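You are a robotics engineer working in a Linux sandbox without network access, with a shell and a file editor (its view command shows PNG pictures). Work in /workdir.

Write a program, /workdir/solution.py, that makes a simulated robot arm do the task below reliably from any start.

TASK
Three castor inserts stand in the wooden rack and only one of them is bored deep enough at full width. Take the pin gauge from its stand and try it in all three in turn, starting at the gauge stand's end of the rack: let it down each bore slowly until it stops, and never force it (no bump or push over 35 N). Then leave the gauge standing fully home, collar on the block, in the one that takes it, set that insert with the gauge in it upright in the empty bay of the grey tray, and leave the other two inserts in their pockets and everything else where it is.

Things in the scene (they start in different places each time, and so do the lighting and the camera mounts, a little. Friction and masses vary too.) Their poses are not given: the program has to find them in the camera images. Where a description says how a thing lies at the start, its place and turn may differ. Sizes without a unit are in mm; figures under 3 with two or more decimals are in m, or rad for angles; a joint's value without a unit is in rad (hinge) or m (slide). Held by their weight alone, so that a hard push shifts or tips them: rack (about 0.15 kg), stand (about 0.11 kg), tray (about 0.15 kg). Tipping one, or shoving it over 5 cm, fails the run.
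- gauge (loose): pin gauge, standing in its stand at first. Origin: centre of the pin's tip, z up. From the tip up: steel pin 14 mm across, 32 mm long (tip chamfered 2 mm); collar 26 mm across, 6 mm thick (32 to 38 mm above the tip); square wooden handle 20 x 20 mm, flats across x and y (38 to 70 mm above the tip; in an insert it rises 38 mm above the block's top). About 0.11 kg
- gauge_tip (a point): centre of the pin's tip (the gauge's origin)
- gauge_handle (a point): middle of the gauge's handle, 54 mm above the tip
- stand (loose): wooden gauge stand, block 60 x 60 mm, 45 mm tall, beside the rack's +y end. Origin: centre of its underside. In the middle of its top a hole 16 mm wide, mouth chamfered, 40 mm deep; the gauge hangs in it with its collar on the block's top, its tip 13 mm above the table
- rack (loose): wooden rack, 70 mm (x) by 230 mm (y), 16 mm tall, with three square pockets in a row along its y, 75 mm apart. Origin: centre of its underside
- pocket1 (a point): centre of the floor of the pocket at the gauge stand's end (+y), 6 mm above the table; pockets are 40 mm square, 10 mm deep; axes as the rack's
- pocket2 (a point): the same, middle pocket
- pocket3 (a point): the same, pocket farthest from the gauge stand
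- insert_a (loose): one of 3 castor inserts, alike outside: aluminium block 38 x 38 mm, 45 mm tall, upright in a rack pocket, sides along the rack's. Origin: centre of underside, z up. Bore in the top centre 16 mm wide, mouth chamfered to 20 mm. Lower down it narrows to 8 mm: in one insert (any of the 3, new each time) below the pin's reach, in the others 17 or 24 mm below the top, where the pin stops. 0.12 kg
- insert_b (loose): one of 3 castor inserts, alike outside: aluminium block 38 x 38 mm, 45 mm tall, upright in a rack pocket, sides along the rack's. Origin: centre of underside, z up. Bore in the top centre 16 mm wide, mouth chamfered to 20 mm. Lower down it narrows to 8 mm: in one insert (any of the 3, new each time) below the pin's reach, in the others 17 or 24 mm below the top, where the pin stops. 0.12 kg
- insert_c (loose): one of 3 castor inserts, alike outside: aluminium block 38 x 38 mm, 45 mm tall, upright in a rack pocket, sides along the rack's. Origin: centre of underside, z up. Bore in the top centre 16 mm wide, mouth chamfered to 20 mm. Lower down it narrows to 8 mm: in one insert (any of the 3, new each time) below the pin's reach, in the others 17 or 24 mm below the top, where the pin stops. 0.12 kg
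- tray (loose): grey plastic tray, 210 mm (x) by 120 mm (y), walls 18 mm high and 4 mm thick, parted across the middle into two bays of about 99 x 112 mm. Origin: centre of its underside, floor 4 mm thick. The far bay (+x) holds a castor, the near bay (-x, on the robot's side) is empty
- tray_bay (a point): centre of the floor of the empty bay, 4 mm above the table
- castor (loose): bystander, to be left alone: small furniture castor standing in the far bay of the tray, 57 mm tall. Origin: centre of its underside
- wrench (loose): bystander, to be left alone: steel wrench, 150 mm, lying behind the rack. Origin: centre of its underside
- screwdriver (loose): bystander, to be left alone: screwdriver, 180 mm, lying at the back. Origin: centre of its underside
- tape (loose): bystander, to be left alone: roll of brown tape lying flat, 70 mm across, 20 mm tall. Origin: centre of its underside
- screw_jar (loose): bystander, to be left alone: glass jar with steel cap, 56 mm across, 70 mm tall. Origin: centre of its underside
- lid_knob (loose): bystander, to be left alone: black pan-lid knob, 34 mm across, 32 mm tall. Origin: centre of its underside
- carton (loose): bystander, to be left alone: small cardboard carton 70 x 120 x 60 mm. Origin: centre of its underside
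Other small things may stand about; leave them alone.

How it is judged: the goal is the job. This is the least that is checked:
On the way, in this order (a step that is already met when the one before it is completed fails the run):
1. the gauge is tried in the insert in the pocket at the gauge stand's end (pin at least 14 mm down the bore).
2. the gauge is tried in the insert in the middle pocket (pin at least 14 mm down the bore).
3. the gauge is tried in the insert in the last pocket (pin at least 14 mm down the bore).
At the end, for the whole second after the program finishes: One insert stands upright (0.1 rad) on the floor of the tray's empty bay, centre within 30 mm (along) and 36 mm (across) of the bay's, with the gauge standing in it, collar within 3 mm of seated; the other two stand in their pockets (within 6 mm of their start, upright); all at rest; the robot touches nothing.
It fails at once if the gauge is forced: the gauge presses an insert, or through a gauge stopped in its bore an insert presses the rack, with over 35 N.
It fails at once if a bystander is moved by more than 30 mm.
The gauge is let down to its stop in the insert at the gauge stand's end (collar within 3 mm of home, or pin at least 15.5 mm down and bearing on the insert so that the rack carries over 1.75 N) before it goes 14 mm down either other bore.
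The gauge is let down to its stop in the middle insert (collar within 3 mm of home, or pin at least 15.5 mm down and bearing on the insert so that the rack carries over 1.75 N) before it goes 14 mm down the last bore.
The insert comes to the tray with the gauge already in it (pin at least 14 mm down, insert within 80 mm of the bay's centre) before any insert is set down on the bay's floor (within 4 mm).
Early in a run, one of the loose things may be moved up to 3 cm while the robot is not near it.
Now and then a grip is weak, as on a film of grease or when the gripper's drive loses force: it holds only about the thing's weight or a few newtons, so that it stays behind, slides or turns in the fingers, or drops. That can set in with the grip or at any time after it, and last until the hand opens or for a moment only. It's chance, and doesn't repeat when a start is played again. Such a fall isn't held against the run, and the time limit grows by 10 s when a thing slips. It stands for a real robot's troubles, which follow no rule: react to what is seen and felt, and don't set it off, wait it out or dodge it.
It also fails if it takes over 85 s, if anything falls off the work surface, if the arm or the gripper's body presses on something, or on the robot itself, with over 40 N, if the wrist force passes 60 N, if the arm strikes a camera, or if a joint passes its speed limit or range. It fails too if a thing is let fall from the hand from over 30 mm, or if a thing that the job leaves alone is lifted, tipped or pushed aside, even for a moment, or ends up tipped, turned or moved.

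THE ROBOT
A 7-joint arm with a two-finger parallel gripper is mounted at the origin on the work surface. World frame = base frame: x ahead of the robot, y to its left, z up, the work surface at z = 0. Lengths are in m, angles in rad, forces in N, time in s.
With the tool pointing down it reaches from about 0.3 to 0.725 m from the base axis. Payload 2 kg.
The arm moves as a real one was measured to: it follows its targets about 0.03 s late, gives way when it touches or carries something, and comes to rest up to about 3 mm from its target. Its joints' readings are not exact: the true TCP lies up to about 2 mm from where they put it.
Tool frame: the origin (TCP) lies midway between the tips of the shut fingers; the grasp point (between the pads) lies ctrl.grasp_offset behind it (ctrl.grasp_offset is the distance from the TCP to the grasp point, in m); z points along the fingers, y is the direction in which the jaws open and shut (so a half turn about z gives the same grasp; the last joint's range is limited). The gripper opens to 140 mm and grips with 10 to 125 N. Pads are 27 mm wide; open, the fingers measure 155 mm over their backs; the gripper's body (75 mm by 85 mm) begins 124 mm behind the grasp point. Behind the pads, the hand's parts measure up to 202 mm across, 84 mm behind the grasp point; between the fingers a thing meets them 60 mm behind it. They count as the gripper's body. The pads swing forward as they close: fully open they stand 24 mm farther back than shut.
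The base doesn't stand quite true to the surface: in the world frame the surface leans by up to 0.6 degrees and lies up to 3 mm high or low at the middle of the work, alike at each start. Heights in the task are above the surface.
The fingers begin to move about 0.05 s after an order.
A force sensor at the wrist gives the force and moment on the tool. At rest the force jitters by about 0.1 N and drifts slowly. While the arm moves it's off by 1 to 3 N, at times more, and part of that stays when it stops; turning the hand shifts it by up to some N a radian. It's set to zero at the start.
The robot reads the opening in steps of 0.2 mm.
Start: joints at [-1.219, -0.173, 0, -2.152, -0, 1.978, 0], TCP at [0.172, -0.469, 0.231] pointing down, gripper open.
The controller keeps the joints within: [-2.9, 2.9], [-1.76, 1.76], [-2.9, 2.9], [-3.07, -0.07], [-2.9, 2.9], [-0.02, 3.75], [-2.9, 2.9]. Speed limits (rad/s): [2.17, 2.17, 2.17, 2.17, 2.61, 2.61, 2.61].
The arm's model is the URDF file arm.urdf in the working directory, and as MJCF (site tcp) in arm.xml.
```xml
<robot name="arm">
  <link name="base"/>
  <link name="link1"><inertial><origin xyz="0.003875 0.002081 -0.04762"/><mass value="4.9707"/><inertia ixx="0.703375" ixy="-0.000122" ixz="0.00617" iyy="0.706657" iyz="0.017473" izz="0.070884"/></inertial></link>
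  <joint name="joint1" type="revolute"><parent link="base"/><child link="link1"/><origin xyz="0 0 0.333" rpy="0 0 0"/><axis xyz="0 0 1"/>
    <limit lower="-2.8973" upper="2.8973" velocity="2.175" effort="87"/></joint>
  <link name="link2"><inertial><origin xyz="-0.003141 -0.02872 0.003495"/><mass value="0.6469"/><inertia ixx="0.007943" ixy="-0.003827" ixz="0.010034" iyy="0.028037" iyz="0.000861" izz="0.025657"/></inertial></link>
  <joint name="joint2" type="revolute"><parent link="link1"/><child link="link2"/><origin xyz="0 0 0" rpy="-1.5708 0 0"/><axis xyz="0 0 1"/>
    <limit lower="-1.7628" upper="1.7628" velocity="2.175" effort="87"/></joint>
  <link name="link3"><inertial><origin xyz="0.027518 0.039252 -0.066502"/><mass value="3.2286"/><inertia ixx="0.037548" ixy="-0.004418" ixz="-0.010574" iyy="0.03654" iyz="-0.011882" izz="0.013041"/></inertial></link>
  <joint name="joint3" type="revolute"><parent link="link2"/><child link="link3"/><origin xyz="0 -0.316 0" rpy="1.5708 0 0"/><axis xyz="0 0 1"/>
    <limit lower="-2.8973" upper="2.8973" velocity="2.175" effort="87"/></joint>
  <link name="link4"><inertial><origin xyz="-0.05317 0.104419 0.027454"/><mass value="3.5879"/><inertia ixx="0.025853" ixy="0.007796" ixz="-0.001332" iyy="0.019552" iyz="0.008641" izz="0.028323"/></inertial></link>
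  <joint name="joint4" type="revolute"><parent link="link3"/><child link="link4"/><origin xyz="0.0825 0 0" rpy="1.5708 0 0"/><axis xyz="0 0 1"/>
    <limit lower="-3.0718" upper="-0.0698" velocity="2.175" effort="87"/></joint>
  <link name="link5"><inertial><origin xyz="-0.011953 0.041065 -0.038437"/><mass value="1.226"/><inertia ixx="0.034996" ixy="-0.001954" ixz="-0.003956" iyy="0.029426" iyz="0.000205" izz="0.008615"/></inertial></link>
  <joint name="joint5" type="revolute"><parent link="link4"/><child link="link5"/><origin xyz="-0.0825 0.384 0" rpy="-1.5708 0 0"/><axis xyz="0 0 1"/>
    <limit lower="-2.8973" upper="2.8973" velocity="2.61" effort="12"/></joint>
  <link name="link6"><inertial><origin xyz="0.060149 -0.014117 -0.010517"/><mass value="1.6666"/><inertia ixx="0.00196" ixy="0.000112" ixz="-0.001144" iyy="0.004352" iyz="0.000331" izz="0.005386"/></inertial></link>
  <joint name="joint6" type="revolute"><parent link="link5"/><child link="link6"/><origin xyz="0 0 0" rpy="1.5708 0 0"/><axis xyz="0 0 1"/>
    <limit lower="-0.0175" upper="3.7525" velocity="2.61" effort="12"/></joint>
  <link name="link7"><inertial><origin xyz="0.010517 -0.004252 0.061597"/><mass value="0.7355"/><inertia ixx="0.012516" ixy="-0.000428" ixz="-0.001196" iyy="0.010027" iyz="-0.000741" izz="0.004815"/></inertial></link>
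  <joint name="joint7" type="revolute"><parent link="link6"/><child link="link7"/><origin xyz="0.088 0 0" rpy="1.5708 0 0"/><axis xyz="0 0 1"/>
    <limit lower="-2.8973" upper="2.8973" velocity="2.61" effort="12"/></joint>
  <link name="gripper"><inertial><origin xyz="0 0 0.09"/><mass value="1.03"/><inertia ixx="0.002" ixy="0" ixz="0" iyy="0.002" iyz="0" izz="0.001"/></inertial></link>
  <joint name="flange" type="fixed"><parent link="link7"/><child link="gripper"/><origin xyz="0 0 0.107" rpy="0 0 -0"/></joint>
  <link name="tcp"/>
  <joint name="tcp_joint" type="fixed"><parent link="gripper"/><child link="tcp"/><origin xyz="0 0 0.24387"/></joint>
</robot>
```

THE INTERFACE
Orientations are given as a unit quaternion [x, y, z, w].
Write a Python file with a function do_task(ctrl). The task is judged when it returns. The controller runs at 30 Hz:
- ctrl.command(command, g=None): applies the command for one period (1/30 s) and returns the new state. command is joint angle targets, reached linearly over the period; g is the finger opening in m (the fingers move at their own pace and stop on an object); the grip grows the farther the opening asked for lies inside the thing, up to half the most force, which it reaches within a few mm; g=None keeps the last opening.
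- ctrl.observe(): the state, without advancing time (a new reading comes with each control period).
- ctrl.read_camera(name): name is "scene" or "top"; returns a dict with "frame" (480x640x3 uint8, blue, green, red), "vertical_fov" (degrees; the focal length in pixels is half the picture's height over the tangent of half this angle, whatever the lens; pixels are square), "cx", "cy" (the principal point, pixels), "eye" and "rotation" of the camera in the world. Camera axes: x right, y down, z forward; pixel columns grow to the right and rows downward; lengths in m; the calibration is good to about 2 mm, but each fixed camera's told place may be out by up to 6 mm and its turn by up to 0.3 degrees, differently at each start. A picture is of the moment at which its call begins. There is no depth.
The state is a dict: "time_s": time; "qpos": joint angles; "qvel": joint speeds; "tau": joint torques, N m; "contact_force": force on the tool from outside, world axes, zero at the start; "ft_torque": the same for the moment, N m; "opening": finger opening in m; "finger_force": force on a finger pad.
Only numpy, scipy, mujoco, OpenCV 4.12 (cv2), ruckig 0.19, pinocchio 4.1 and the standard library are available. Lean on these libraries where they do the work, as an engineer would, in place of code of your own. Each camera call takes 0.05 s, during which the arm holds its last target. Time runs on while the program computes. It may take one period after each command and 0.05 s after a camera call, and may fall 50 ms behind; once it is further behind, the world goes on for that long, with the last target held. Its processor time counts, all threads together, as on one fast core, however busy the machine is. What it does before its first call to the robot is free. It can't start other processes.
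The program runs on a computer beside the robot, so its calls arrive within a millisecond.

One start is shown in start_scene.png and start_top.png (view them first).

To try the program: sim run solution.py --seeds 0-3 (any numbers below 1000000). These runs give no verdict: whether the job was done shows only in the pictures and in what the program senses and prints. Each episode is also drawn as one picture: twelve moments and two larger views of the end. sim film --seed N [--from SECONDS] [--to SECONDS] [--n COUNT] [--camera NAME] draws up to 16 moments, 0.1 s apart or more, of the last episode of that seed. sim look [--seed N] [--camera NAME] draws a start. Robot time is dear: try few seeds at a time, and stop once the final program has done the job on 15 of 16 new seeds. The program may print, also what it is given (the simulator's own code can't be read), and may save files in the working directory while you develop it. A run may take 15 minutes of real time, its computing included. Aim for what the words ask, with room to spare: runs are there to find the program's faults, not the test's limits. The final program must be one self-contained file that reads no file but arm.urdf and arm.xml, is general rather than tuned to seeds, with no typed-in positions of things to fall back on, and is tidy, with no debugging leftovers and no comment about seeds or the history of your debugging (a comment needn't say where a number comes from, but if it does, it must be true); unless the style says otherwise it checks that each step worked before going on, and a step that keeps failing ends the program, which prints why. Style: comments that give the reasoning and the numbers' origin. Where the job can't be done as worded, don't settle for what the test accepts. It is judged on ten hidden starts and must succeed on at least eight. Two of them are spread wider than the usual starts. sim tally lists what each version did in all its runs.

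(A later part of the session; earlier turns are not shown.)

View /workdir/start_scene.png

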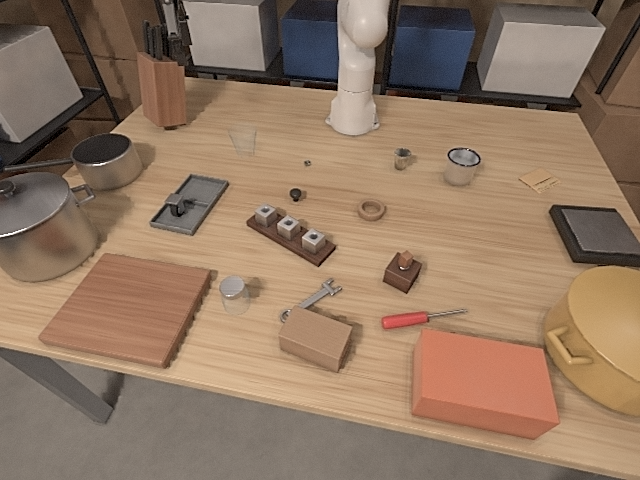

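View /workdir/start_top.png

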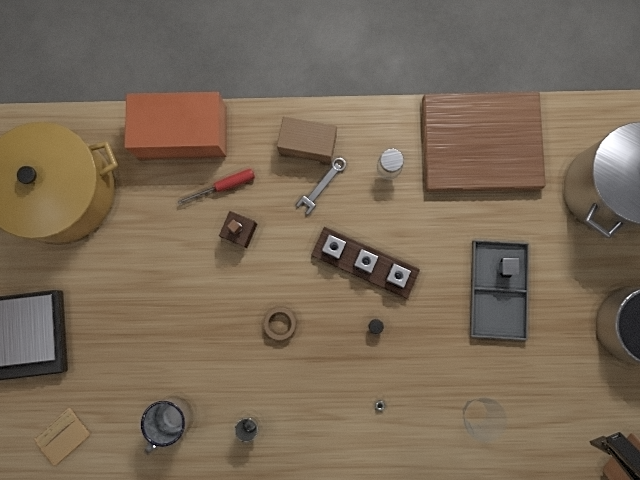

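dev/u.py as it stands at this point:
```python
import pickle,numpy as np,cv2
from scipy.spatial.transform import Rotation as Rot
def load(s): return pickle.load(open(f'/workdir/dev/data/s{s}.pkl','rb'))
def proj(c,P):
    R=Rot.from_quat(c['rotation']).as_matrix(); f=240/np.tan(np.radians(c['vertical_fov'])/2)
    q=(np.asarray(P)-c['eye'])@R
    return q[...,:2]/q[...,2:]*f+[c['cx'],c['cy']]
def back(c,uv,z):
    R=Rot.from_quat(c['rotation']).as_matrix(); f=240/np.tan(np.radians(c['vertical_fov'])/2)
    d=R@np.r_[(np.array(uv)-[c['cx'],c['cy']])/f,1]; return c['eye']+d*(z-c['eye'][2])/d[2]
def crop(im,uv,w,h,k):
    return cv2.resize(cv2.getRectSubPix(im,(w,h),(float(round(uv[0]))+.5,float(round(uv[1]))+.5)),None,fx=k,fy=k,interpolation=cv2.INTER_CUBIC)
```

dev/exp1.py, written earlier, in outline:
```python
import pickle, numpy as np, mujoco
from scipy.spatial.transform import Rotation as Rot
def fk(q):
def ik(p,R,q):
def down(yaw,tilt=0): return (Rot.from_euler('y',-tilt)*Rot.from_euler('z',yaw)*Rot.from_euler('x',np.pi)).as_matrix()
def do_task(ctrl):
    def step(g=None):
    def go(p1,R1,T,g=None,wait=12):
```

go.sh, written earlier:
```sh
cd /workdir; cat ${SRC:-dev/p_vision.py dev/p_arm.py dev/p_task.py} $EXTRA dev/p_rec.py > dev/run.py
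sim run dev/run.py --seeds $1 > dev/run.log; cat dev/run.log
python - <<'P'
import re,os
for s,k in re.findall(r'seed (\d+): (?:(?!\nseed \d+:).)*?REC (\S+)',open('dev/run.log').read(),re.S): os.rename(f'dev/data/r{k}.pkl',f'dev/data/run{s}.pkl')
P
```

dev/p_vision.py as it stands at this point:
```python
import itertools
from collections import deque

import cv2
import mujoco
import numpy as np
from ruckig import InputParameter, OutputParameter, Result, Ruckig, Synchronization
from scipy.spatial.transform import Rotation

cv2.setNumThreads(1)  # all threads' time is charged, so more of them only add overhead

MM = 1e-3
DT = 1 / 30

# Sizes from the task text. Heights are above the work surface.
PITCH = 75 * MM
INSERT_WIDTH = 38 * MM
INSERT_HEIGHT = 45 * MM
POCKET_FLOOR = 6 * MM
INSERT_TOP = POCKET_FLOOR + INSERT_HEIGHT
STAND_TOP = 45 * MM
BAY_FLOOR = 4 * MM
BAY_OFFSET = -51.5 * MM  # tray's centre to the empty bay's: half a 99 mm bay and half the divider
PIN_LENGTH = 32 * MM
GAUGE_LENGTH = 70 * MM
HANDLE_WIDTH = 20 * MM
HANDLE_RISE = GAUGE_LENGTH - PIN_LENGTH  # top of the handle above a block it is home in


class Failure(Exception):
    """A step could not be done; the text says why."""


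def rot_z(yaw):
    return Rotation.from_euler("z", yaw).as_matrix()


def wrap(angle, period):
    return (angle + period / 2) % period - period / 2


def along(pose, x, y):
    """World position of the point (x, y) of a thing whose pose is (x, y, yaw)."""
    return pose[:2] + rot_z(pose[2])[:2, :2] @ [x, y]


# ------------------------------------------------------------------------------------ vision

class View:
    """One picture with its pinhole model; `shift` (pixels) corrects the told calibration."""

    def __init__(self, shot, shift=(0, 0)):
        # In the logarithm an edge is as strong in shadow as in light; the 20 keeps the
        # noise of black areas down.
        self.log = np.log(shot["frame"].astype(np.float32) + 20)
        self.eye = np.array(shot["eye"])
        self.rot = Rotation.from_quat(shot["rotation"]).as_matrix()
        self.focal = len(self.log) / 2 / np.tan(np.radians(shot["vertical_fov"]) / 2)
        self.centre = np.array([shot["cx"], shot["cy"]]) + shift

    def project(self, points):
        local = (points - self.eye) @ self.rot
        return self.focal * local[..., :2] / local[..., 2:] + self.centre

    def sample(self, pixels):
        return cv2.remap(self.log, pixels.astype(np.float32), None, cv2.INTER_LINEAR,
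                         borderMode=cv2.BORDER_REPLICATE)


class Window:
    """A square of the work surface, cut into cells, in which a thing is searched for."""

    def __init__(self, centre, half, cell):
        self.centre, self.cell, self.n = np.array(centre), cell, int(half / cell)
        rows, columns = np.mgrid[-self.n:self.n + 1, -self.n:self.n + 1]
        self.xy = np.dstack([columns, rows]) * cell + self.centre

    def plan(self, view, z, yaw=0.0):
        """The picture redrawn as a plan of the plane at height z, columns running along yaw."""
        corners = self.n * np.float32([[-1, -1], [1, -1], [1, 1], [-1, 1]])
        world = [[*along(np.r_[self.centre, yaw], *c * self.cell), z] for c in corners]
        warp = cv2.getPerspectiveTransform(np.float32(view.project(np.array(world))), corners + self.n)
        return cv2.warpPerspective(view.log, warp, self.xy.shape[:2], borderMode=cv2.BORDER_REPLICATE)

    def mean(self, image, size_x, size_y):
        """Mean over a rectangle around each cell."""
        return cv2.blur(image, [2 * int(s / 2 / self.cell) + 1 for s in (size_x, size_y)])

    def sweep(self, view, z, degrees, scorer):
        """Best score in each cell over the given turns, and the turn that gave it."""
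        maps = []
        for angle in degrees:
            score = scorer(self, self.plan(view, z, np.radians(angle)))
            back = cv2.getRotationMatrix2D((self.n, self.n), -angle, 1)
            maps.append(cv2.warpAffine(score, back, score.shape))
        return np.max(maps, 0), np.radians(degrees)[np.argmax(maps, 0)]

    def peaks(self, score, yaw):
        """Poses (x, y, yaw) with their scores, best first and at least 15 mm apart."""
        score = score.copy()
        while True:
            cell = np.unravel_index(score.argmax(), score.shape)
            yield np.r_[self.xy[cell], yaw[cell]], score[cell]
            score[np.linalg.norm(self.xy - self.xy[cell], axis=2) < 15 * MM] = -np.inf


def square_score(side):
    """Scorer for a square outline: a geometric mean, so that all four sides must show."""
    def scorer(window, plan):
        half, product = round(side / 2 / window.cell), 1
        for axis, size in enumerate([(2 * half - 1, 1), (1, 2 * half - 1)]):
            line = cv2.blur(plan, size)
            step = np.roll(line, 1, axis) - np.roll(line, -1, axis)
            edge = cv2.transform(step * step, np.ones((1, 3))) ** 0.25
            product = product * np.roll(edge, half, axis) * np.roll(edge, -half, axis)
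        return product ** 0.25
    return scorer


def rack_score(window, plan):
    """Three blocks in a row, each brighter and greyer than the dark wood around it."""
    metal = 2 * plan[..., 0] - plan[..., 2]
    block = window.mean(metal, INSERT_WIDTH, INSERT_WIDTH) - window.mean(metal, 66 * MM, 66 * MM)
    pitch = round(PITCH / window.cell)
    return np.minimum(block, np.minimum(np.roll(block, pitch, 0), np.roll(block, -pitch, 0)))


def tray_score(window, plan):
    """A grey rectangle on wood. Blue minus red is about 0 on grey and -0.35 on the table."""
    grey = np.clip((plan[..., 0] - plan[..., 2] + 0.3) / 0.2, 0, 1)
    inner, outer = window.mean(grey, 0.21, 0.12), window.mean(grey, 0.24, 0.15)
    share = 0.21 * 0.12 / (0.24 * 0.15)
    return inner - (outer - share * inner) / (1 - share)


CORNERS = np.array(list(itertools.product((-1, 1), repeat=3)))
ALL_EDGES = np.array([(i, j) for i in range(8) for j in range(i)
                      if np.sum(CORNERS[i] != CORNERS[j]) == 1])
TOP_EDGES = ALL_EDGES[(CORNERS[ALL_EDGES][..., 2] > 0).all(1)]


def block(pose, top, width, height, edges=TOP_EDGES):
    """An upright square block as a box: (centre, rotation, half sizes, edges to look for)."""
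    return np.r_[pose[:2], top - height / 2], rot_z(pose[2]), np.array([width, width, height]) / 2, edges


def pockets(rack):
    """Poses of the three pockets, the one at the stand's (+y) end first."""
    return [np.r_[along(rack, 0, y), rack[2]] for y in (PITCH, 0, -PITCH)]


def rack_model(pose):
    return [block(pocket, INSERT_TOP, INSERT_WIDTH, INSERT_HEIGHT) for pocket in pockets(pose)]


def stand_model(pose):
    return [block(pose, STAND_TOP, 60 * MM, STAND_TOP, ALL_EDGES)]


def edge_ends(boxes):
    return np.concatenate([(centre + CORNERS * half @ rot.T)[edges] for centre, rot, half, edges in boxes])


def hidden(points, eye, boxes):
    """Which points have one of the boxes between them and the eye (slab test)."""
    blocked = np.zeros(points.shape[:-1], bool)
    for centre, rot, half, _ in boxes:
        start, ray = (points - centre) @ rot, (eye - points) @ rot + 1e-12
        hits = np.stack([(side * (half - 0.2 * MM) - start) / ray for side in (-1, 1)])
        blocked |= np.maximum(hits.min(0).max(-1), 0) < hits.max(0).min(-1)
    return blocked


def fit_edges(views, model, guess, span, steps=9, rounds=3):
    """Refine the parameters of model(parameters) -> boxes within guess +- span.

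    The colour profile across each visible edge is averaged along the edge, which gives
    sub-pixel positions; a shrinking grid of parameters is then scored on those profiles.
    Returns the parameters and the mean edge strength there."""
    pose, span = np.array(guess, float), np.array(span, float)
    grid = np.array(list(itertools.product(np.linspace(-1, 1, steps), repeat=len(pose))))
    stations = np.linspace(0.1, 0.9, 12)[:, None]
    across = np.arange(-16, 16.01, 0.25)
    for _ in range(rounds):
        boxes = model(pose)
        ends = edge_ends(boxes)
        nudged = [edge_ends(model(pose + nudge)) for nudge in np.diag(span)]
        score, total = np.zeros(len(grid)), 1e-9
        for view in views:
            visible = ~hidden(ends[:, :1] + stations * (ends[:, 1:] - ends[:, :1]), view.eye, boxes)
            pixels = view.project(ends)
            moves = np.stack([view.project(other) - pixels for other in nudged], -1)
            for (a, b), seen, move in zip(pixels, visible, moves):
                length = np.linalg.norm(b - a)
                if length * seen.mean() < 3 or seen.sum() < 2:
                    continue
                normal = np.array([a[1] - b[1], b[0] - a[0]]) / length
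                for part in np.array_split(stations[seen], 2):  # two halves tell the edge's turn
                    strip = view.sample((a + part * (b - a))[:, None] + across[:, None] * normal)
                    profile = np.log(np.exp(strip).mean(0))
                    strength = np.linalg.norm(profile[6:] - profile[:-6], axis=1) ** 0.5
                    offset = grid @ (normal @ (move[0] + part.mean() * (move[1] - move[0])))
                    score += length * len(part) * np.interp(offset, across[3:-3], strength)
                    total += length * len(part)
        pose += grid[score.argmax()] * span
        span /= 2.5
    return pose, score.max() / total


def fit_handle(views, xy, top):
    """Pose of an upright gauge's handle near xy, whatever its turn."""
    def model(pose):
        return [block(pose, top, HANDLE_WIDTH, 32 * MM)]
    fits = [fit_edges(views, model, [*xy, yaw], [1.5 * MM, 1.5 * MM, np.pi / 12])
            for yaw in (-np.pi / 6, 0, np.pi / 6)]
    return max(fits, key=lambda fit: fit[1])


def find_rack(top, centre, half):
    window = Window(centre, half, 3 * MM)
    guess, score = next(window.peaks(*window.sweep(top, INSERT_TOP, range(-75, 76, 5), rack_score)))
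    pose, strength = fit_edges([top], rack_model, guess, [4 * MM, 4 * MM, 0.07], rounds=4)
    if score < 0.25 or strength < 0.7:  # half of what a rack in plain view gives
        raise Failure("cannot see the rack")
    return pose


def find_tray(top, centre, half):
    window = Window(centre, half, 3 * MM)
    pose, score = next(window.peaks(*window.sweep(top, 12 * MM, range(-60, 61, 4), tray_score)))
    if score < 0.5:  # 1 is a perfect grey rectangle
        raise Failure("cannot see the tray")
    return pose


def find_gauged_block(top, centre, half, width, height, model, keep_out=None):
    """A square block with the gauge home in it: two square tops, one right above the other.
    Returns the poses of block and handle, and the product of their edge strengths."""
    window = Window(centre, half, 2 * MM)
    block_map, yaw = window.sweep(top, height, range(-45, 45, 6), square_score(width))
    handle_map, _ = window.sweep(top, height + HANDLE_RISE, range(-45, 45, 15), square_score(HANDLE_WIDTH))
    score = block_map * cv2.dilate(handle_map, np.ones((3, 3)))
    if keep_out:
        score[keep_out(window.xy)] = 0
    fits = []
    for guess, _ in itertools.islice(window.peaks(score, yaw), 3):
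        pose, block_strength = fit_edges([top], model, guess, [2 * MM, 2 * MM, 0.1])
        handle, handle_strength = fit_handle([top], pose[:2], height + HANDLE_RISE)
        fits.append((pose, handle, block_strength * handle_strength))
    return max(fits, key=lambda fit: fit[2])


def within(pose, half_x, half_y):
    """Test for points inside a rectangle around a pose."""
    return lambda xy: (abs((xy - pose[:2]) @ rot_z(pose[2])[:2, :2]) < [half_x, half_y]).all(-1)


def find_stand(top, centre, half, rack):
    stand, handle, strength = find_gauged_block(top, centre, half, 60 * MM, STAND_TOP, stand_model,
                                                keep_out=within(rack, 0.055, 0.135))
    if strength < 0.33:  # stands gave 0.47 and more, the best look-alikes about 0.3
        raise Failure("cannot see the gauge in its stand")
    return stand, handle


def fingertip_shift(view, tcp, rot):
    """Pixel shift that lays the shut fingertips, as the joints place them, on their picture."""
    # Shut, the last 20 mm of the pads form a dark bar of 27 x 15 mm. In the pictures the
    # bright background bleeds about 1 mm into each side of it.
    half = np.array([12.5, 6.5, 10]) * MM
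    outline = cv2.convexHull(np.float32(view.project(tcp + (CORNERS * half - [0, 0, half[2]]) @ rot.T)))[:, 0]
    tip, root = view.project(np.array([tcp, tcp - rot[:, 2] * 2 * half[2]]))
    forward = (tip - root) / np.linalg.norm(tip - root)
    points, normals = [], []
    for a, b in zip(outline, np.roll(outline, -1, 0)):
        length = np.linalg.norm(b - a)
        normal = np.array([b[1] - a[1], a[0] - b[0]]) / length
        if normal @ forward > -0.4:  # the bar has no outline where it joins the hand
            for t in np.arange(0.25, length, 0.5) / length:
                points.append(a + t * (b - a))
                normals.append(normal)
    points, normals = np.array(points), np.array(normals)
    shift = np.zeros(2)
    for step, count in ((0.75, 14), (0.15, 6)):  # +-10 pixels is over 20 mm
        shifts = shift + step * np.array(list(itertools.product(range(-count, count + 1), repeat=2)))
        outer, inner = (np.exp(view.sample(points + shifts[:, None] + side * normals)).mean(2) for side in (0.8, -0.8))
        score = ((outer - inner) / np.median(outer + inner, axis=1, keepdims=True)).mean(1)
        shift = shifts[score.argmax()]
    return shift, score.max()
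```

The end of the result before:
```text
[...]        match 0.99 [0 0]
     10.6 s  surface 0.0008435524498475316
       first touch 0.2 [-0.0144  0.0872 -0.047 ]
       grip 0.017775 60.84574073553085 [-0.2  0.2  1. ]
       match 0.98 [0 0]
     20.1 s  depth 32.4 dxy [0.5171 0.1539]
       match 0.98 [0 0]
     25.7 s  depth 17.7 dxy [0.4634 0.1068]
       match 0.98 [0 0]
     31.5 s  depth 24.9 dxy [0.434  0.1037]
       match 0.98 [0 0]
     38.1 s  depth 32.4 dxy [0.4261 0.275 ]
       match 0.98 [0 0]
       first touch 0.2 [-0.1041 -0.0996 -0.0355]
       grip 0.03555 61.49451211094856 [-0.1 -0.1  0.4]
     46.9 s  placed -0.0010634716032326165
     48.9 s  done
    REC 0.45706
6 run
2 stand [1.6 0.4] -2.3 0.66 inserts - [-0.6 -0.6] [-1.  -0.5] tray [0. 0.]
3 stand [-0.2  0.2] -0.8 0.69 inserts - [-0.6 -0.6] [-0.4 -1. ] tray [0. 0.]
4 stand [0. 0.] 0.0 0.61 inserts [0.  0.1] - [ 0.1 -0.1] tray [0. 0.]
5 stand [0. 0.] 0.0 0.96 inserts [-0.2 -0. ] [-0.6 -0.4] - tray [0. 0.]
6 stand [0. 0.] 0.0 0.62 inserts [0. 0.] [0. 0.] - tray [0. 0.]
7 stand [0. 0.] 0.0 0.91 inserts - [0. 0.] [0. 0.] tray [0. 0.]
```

```bash
cd /workdir; cat > dev/x_drop.py <<'E'


_tick = Arm.tick
def tick(self, trim=(1,1,1)):
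    if not hasattr(self,'k'):
        self.k=int(self.ctrl.pics[0][2]['eye'][0]*1e5)%4 if self.ctrl.pics else None; self.dist=0; self.prev=self.pose[:2].copy(); self.n=0
    if self.held:
        self.dist+=np.linalg.norm(self.pose[:2]-self.prev)
        lim=[.05,.12,.23,.27][self.k]
        if self.dist>lim:
            self.n+=1; self.opening=.026 if self.n<8 else .01
    self.prev=self.pose[:2].copy()
    _tick(self,trim)
Arm.tick=tick
_aside=Job.step_aside
def aside(self):
    _aside(self); self.arm.wait(1); self.look('top'); self.look('scene')
Job.step_aside=aside
E
EXTRA=dev/x_drop.py bash dev/go.sh 8-13 | grep -e seed -e SLIP -e depth -e Error; cat > dev/diff.py <<'E'
import sys; sys.path.insert(0,'dev')
from u import *
rows=[]
for s in sys.argv[1:]:
    log,pics=pickle.load(open(f'dev/data/run{s}.pkl','rb'))
    T=[p[2] for p in pics if p[0]=='top']; S=[p[2] for p in pics if p[0]=='scene']; r=[]
    for L in (T,S):
        c=proj(L[0],[.53,.12,0]); a,b=[crop(x['frame'],c,190,130,2) for x in (L[0],L[-1])]
        r+=[b,np.clip(128+2*(b.astype(int)-a),0,255).astype(np.uint8)]
    rows.append(np.hstack(r))
cv2.imwrite('dev/m.png',np.vstack(rows))
E
python dev/diff.py 8 9 10 11 12 13
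```

View /workdir/dev/m.png

```text
seed 8: ran (31.82 s, 0.8 s of it while the program computed)
     20.0 s  depth 31.8 dxy [0.4816 0.0284]
     25.9 s  depth 24.0 dxy [ 0.4301 -0.0642]
     27.6 s  SLIPPED
seed 9: ran (24.49 s, 0.34 s of it while the program computed)
     18.2 s  depth 17.5 dxy [0.2702 0.0559]
     20.1 s  SLIPPED
seed 10: ran (19.5 s, 0.55 s of it while the program computed)
     15.2 s  SLIPPED
seed 11: ran (24.79 s, 0.24 s of it while the program computed)
     18.5 s  depth 17.5 dxy [0.5829 0.0645]
     20.2 s  SLIPPED
seed 12: ran (19.51 s, 0.53 s of it while the program computed)
     15.0 s  SLIPPED
seed 13: ran (20.04 s, 0.36 s of it while the program computed)
     15.7 s  SLIPPED
seed 8 drawn, picture: /workdir/pics/film_29_8.png
seed 9 drawn, picture: /workdir/pics/film_29_9.png
seed 10 drawn, picture: /workdir/pics/film_29_10.png
seed 11 drawn, picture: /workdir/pics/film_29_11.png
seed 12 drawn, picture: /workdir/pics/film_29_12.png
seed 13 drawn, picture: /workdir/pics/film_29_13.png
```

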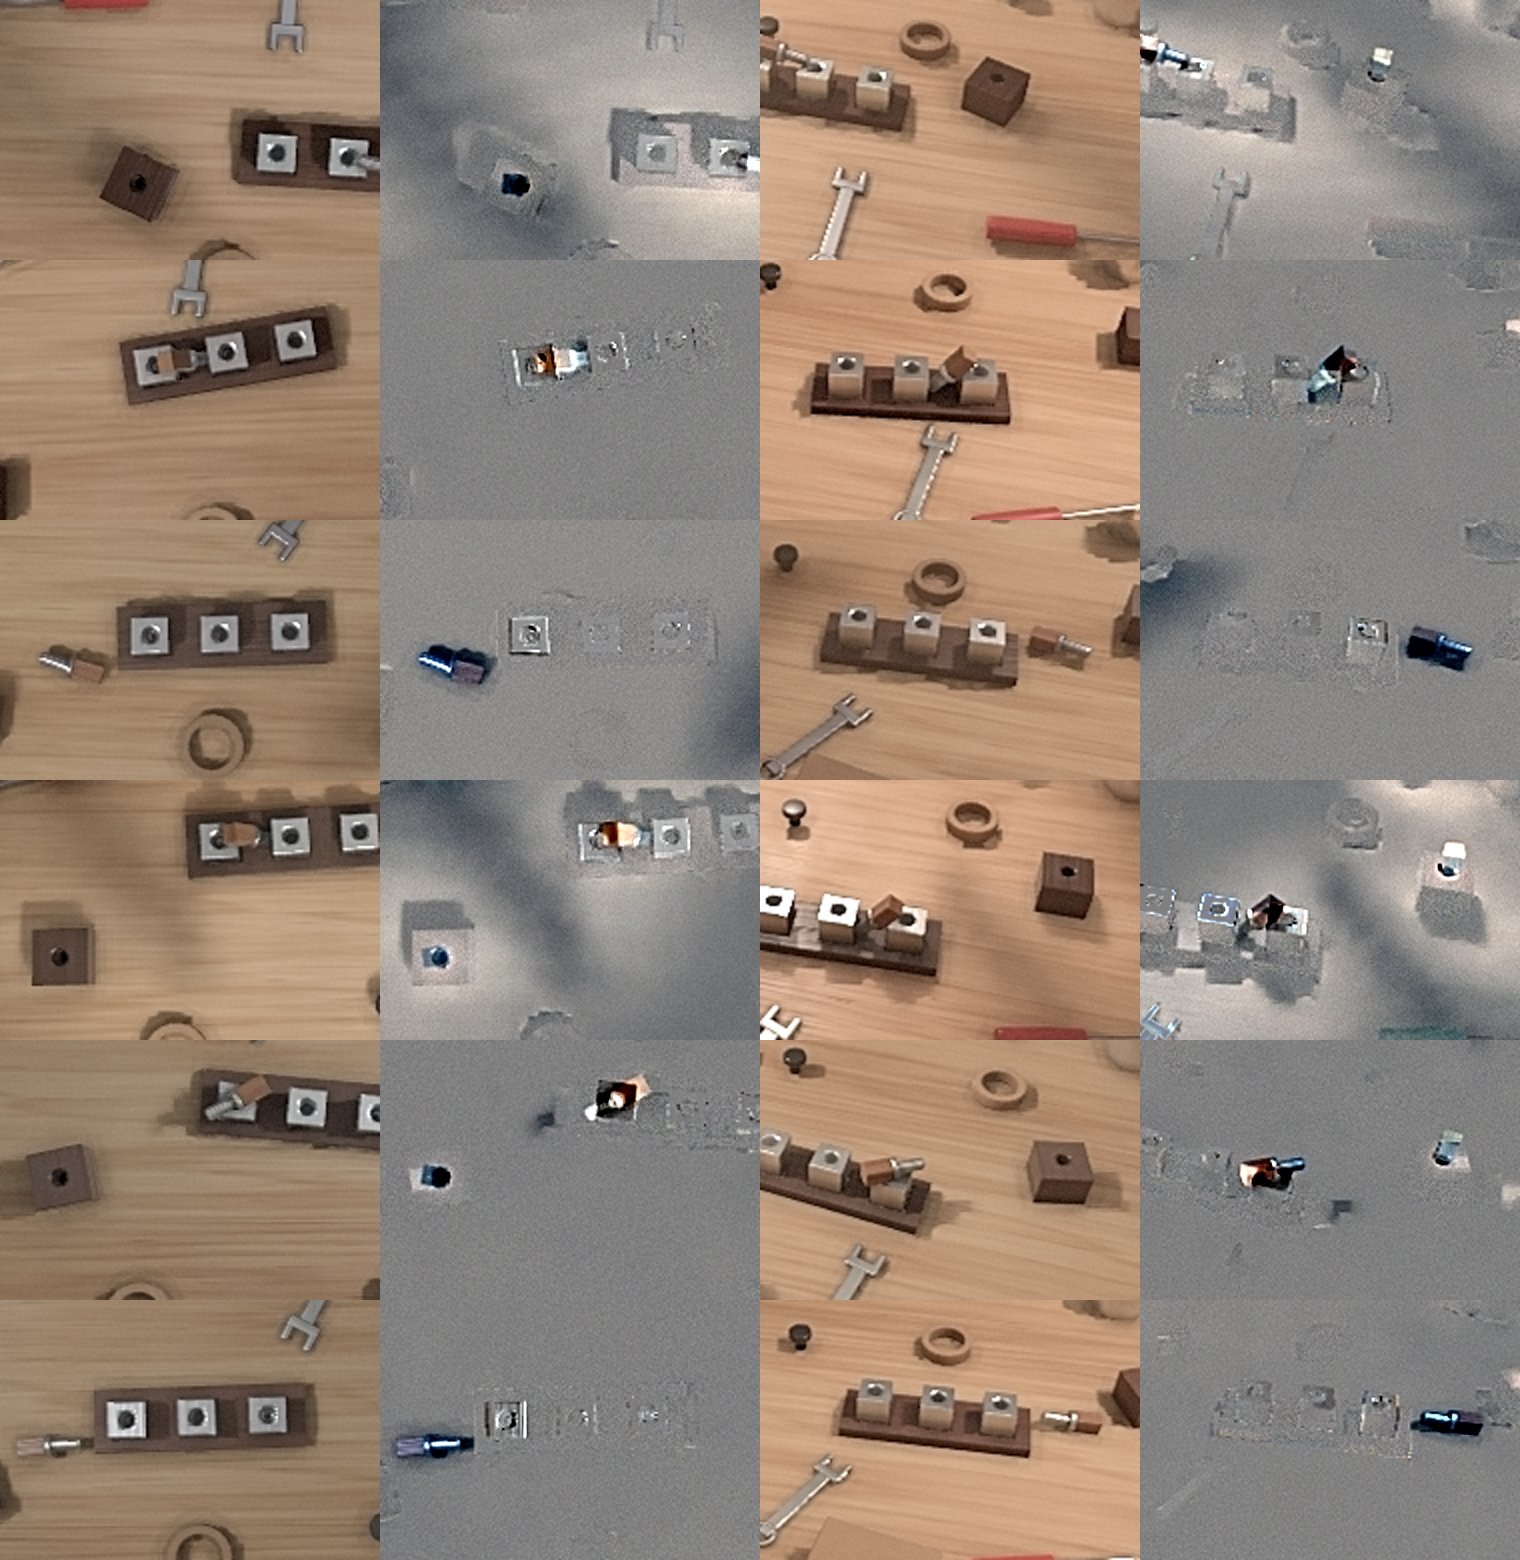

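```bash
cd /workdir; ls dev dev/data | head -70; cat > dev/t6.py <<'E'
import sys; sys.path.insert(0,'dev')
import pickle,io,contextlib,time
from p_vision import *
from exp1 import fk
def case(s):
    log,pics=pickle.load(open(f'dev/data/run{s}.pkl','rb')); out={}
    for n in ('top','scene'):
        L=[p for p in pics if p[0]==n]
        sh=np.mean([fingertip_shift(View(p[2]),*fk(p[1]['qpos']))[0] for p in L[1:3]],0)
        out[n]=(View(L[0][2],sh),View(L[-1][2],sh))
    held=False
    for q,g,st in log:
        if st['finger_force']>30: last=fk(st['qpos'])[0]
    return out,last
def changed(a,b):
    d=cv2.GaussianBlur(b.log-a.log,(0,0),.7)
    soft=cv2.medianBlur(np.uint8(np.clip(d*100+128,0,255)),41)
    return np.clip(np.linalg.norm(d-(soft-128.)/100,axis=2)/.15-.4,0,1).astype(np.float32)
if __name__=='__main__':
  rows=[]
  for s,c in zip(range(8,14),[(.5,-.1),(.56,.12),(.53,.26),(.6,.06),(.6,.07),(.52,.29)]):
    o,last=case(s); r=[]
    for a,b in o.values():
        u=b.project(np.r_[c,.03]).astype(int); sl=np.s_[u[1]-32:u[1]+32,u[0]-40:u[0]+40]
        B,G,R=cv2.split(b.log); t=np.median(R-G)
        for im in (np.exp(b.log)-20,np.dstack([changed(a,b)*255]*3),np.dstack([128+(R-G-t)*800]*3)):
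            r.append(cv2.resize(np.uint8(im[sl].clip(0,255)),None,fx=3.3,fy=3.3,interpolation=cv2.INTER_CUBIC))
    rows.append(np.hstack(r))
  cv2.imwrite('dev/m.png',np.vstack(rows))
E
python dev/t6.py
```

View /workdir/dev/m.png

```text
dev:
cap.log
cap.py
data
diff.py
exp1.py
go.sh
m.png
moved.py
p_arm.py
p_rec.py
p_task.py
p_vision.py
run.log
run.py
show.py
t1.py
t2.py
t3.py
t4.py
t5.py
u.py
vis.py
x_drop.py

dev/data:
exp1.pkl
run0.pkl
run1.pkl
run10.pkl
run11.pkl
run12.pkl
run13.pkl
run2.pkl
run3.pkl
run4.pkl
run5.pkl
run6.pkl
run7.pkl
run8.pkl
run9.pkl
s0.pkl
s1.pkl
s10.pkl
s11.pkl
s12.pkl
s13.pkl
s2.pkl
s3.pkl
s4.pkl
s5.pkl
s6.pkl
s7.pkl
s8.pkl
s9.pkl
```

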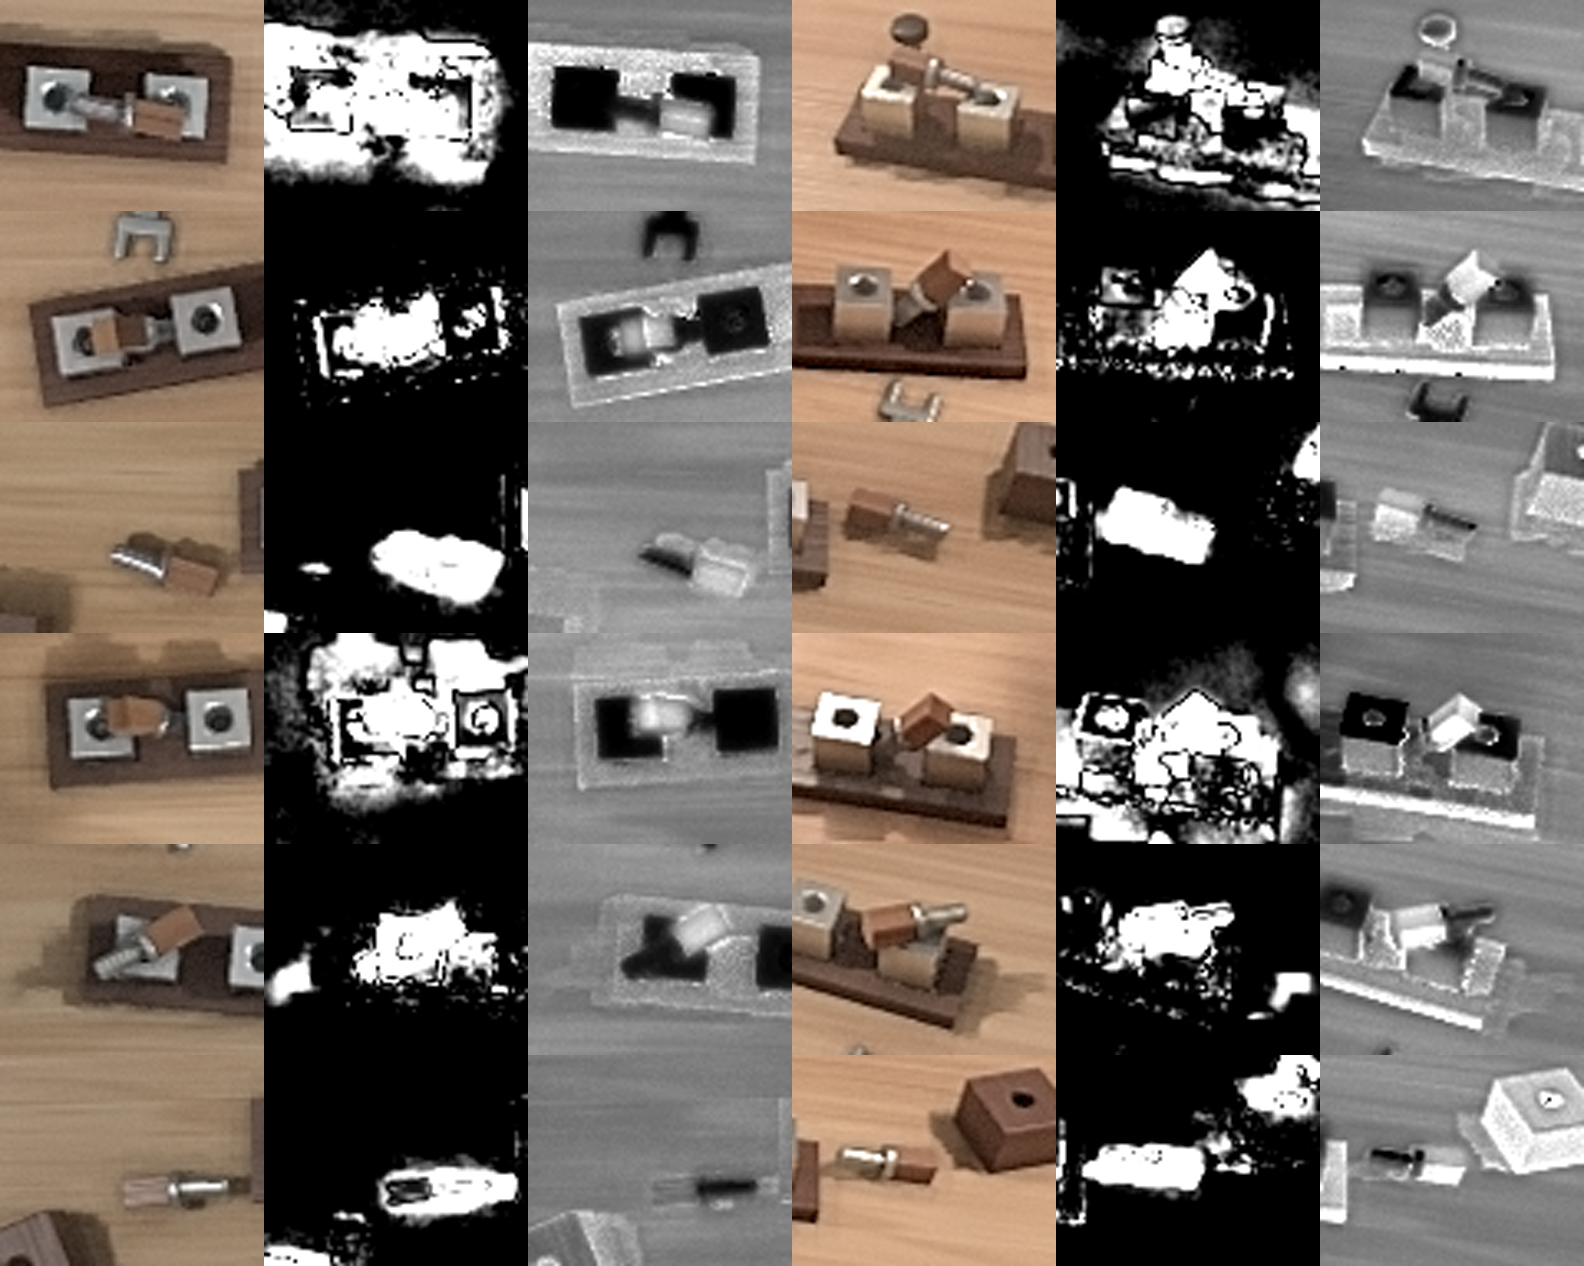

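```bash
cd /workdir; cat > dev/p_loose.py <<'E'


def gauge_cues(before, now):
    """Two maps, 0 to 1: newly there and as red as the handle; newly there and as grey as steel."""
    change = cv2.GaussianBlur(now.log - before.log, (0, 0), 0.7)
    # The wide median is the arm's soft shadow, which has moved too.
    change -= (cv2.medianBlur(np.uint8(np.clip(100 * change + 128, 0, 255)), 41) - np.float32(128)) / 100
    new = np.clip(np.linalg.norm(change, axis=2) / 0.15 - 0.4, 0, 1)
    red = now.log[..., 2] - now.log[..., 1]
    red -= np.median(red)  # against the table: handle +0.05 and more, steel -0.05 and less
    lit = np.clip((now.log[..., 2] - np.median(now.log[..., 2]) + 0.9) / 0.3, 0, 1)  # not the dark rack
    return np.dstack([new * lit * np.clip(0.3 + red / 0.1, 0, 1), new * np.clip(0.3 - red / 0.1, 0, 1)])


def gauge_axis(bearing, slope):
    return np.stack([np.cos(slope) * np.cos(bearing), np.cos(slope) * np.sin(bearing), np.sin(slope)], -1)


def gauge_likeness(poses, view, cues):
    """How well gauge poses (handle's centre, bearing, slope, roll; one a row) match a picture."""
    centre, axis = poses[:, :3], gauge_axis(poses[:, 3], poses[:, 4])
    middle = view.project(centre)
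    lengthwise = view.project(centre + MM * axis) - middle  # pixels per mm along the gauge
    forward = lengthwise / np.linalg.norm(lengthwise, axis=1, keepdims=True)
    sideways = forward[:, ::-1] * [-1, 1]
    ray = view.eye - centre
    scale = (view.focal * MM / (ray @ -view.rot[:, 2]))[:, None]  # pixels per mm across it
    ray /= np.linalg.norm(ray, axis=1, keepdims=True)
    level = gauge_axis(poses[:, 3] + np.pi / 2, 0 * poses[:, 4])
    turn = poses[:, 5] - np.arctan2((ray * level).sum(1), (ray * np.cross(axis, level)).sum(1))
    handle_half = 10 * (abs(np.cos(turn)) + abs(np.sin(turn)))[:, None]
    end_on = abs((ray * axis).sum(1))[:, None]

    def spots(length, side, beyond=0):  # mm from the tip, off the axis, and past an end face
        length, side, beyond = (np.atleast_2d(v)[..., None] for v in (length, side, beyond))
        return (middle[:, None] + (length - 54) * lengthwise[:, None]
                + scale[:, None] * (side * sideways[:, None] + beyond * forward[:, None]))

    def edge(pixels, normal):
        step = (view.sample(pixels + 0.8 * normal[:, None]) - view.sample(pixels - 0.8 * normal[:, None])).mean(1)
        return np.minimum(np.linalg.norm(step, axis=1), 0.7) ** 0.5

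    pin, handle, chord = np.linspace(3, 27, 7), np.linspace(42, 67, 7), np.linspace(-4, 4, 3)
    outline = sum(edge(spots(pin, 7 * side), sideways) + edge(spots(handle, handle_half * side), sideways)
                  for side in (-1, 1))
    outline += edge(spots(0, chord, -6 * end_on), forward) + edge(spots(70, chord, 11 * end_on), forward)
    wood = sum(sample(cues, spots(handle, side))[..., 0].mean(1) for side in (-7, 0, 7)) / 3
    steel = sum(sample(cues, spots(np.linspace(2, 35, 9), side))[..., 1].mean(1) for side in (-4, 0, 4)) / 3
    return (outline / 3 + wood + steel) / 4


def find_loose_gauge(befores, views, near):
    """Handle's centre and axis (tip to handle) of a gauge dropped near a point, lying anyhow."""
    cues = [gauge_cues(before, now) for before, now in zip(befores, views)]
    window, heights = Window(near, 0.16, 4 * MM), np.arange(10, 92, 4) * MM
    wood = []
    for z in heights:  # the handle is where both cameras see new red wood
        points = np.dstack([window.xy, np.full(window.xy.shape[:2], z)])
        wood.append(np.prod([sample(cv2.blur(cue[..., 0], (7, 7)), view.project(points))
                             for view, cue in zip(views, cues)], axis=0))

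    def cost(poses):
        underground = poses[2] - 54 * MM * np.sin(poses[4]) < 3 * MM
        return underground - np.mean([gauge_likeness(poses.T, *pair) for pair in zip(views, cues)], axis=0)

    fits = []
    for guess, _ in itertools.islice(window.peaks(np.max(wood, 0), heights[np.argmax(wood, 0)]), 4):
        bounds = [(v - 12 * MM, v + 12 * MM) for v in guess] + [(-3.6, 3.6), (-0.5, 1.55), (0, np.pi / 2)]
        fits.append(differential_evolution(cost, bounds, popsize=25, maxiter=90, tol=0.003, polish=False,
                                           vectorized=True, updating="deferred", rng=0))
    best = min(fits, key=lambda fit: fit.fun)
    print('   loose', [round(-f.fun,2) for f in fits], best.x)
    if -best.fun < 0.5:
        raise Failure("cannot see where the gauge fell")
    return best.x[:3], gauge_axis(*best.x[3:5])
E
python - <<'E'
s=open('dev/p_vision.py').read()
s=s.replace("from scipy.spatial","from scipy.optimize import differential_evolution\nfrom scipy.spatial")
s=s.replace('''        return cv2.remap(self.log, pixels.astype(np.float32), None, cv2.INTER_LINEAR,
                         borderMode=cv2.BORDER_REPLICATE)
''','''        return sample(self.log, pixels)
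''')
s=s.replace('''class View:''','''def sample(image, pixels):
    return cv2.remap(image, pixels.astype(np.float32), None, cv2.INTER_LINEAR, borderMode=cv2.BORDER_REPLICATE)


class View:''')
s=s.replace('''    def peaks(self, score, yaw):
        """Poses (x, y, yaw) with their scores, best first and at least 15 mm apart."""''','''    def peaks(self, score, third):
        """Peaks as (x, y, third's value there) with their scores, best first, 15 mm apart or more."""''').replace("np.r_[self.xy[cell], yaw[cell]]","np.r_[self.xy[cell], third[cell]]")
open('dev/p_vision.py','w').write(s)
E
cat > dev/t7.py <<'E'
from t6 import *
exec(open('dev/p_loose.py').read())
np.set_printoptions(precision=3,suppress=True)
ims=[]
for s in sys.argv[1:]:
    o,last=case(s); t=time.process_time()
    try: c,a=find_loose_gauge([v[0] for v in o.values()],[v[1] for v in o.values()],last[:2])
    except Failure: continue
    print(s,time.process_time()-t)
    for _,v in o.values():
        u=v.project(c-.02*a).astype(int); k=7
        im=cv2.resize(np.uint8((np.exp(v.log)-20)[u[1]-27:u[1]+27,u[0]-27:u[0]+27].clip(0,255)),None,fx=k,fy=k,interpolation=cv2.INTER_CUBIC)
        for t in (-54,-22,-16,0,16): cv2.circle(im,np.round((v.project(c+a*t*MM)-u+27.5)*k).astype(int).tolist(),3,(0,255,0),-1)
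        ims.append(im)
ims+=[ims[0]*0]*(-len(ims)%4)
cv2.imwrite('dev/m.png',np.vstack([np.hstack(ims[i:i+4]) for i in range(0,len(ims),4)]))
E
python dev/t7.py 8 9 10 11 12 13
```

View /workdir/dev/m.png

```text
   loose [np.float64(0.67), np.float64(0.67), np.float64(0.72), np.float64(0.57)] [ 0.492 -0.111  0.063 -1.819  0.042  1.473]
8 1.680713356
   loose [np.float64(0.76), np.float64(0.76), np.float64(0.74), np.float64(0.74)] [0.549 0.125 0.059 1.741 1.064 1.165]
9 1.2035697739999995
   loose [np.float64(0.7), np.float64(0.69), np.float64(0.7), np.float64(0.69)] [ 0.497  0.225  0.006 -1.892 -0.158  1.427]
10 1.2086073339999999
   loose [np.float64(0.73), np.float64(0.63), np.float64(0.73), np.float64(0.73)] [ 0.61   0.065  0.061 -0.415  1.306  1.091]
11 1.1919209539999995
   loose [np.float64(0.78), np.float64(0.77), np.float64(0.68), np.float64(0.72)] [ 0.61   0.044  0.06  -0.997  0.015  1.335]
12 1.3950038569999998
   loose [np.float64(0.66), np.float64(0.47), np.float64(0.65), np.float64(0.46)] [ 0.5    0.286  0.006  1.765 -0.2    0.183]
13 1.4134301829999991
```

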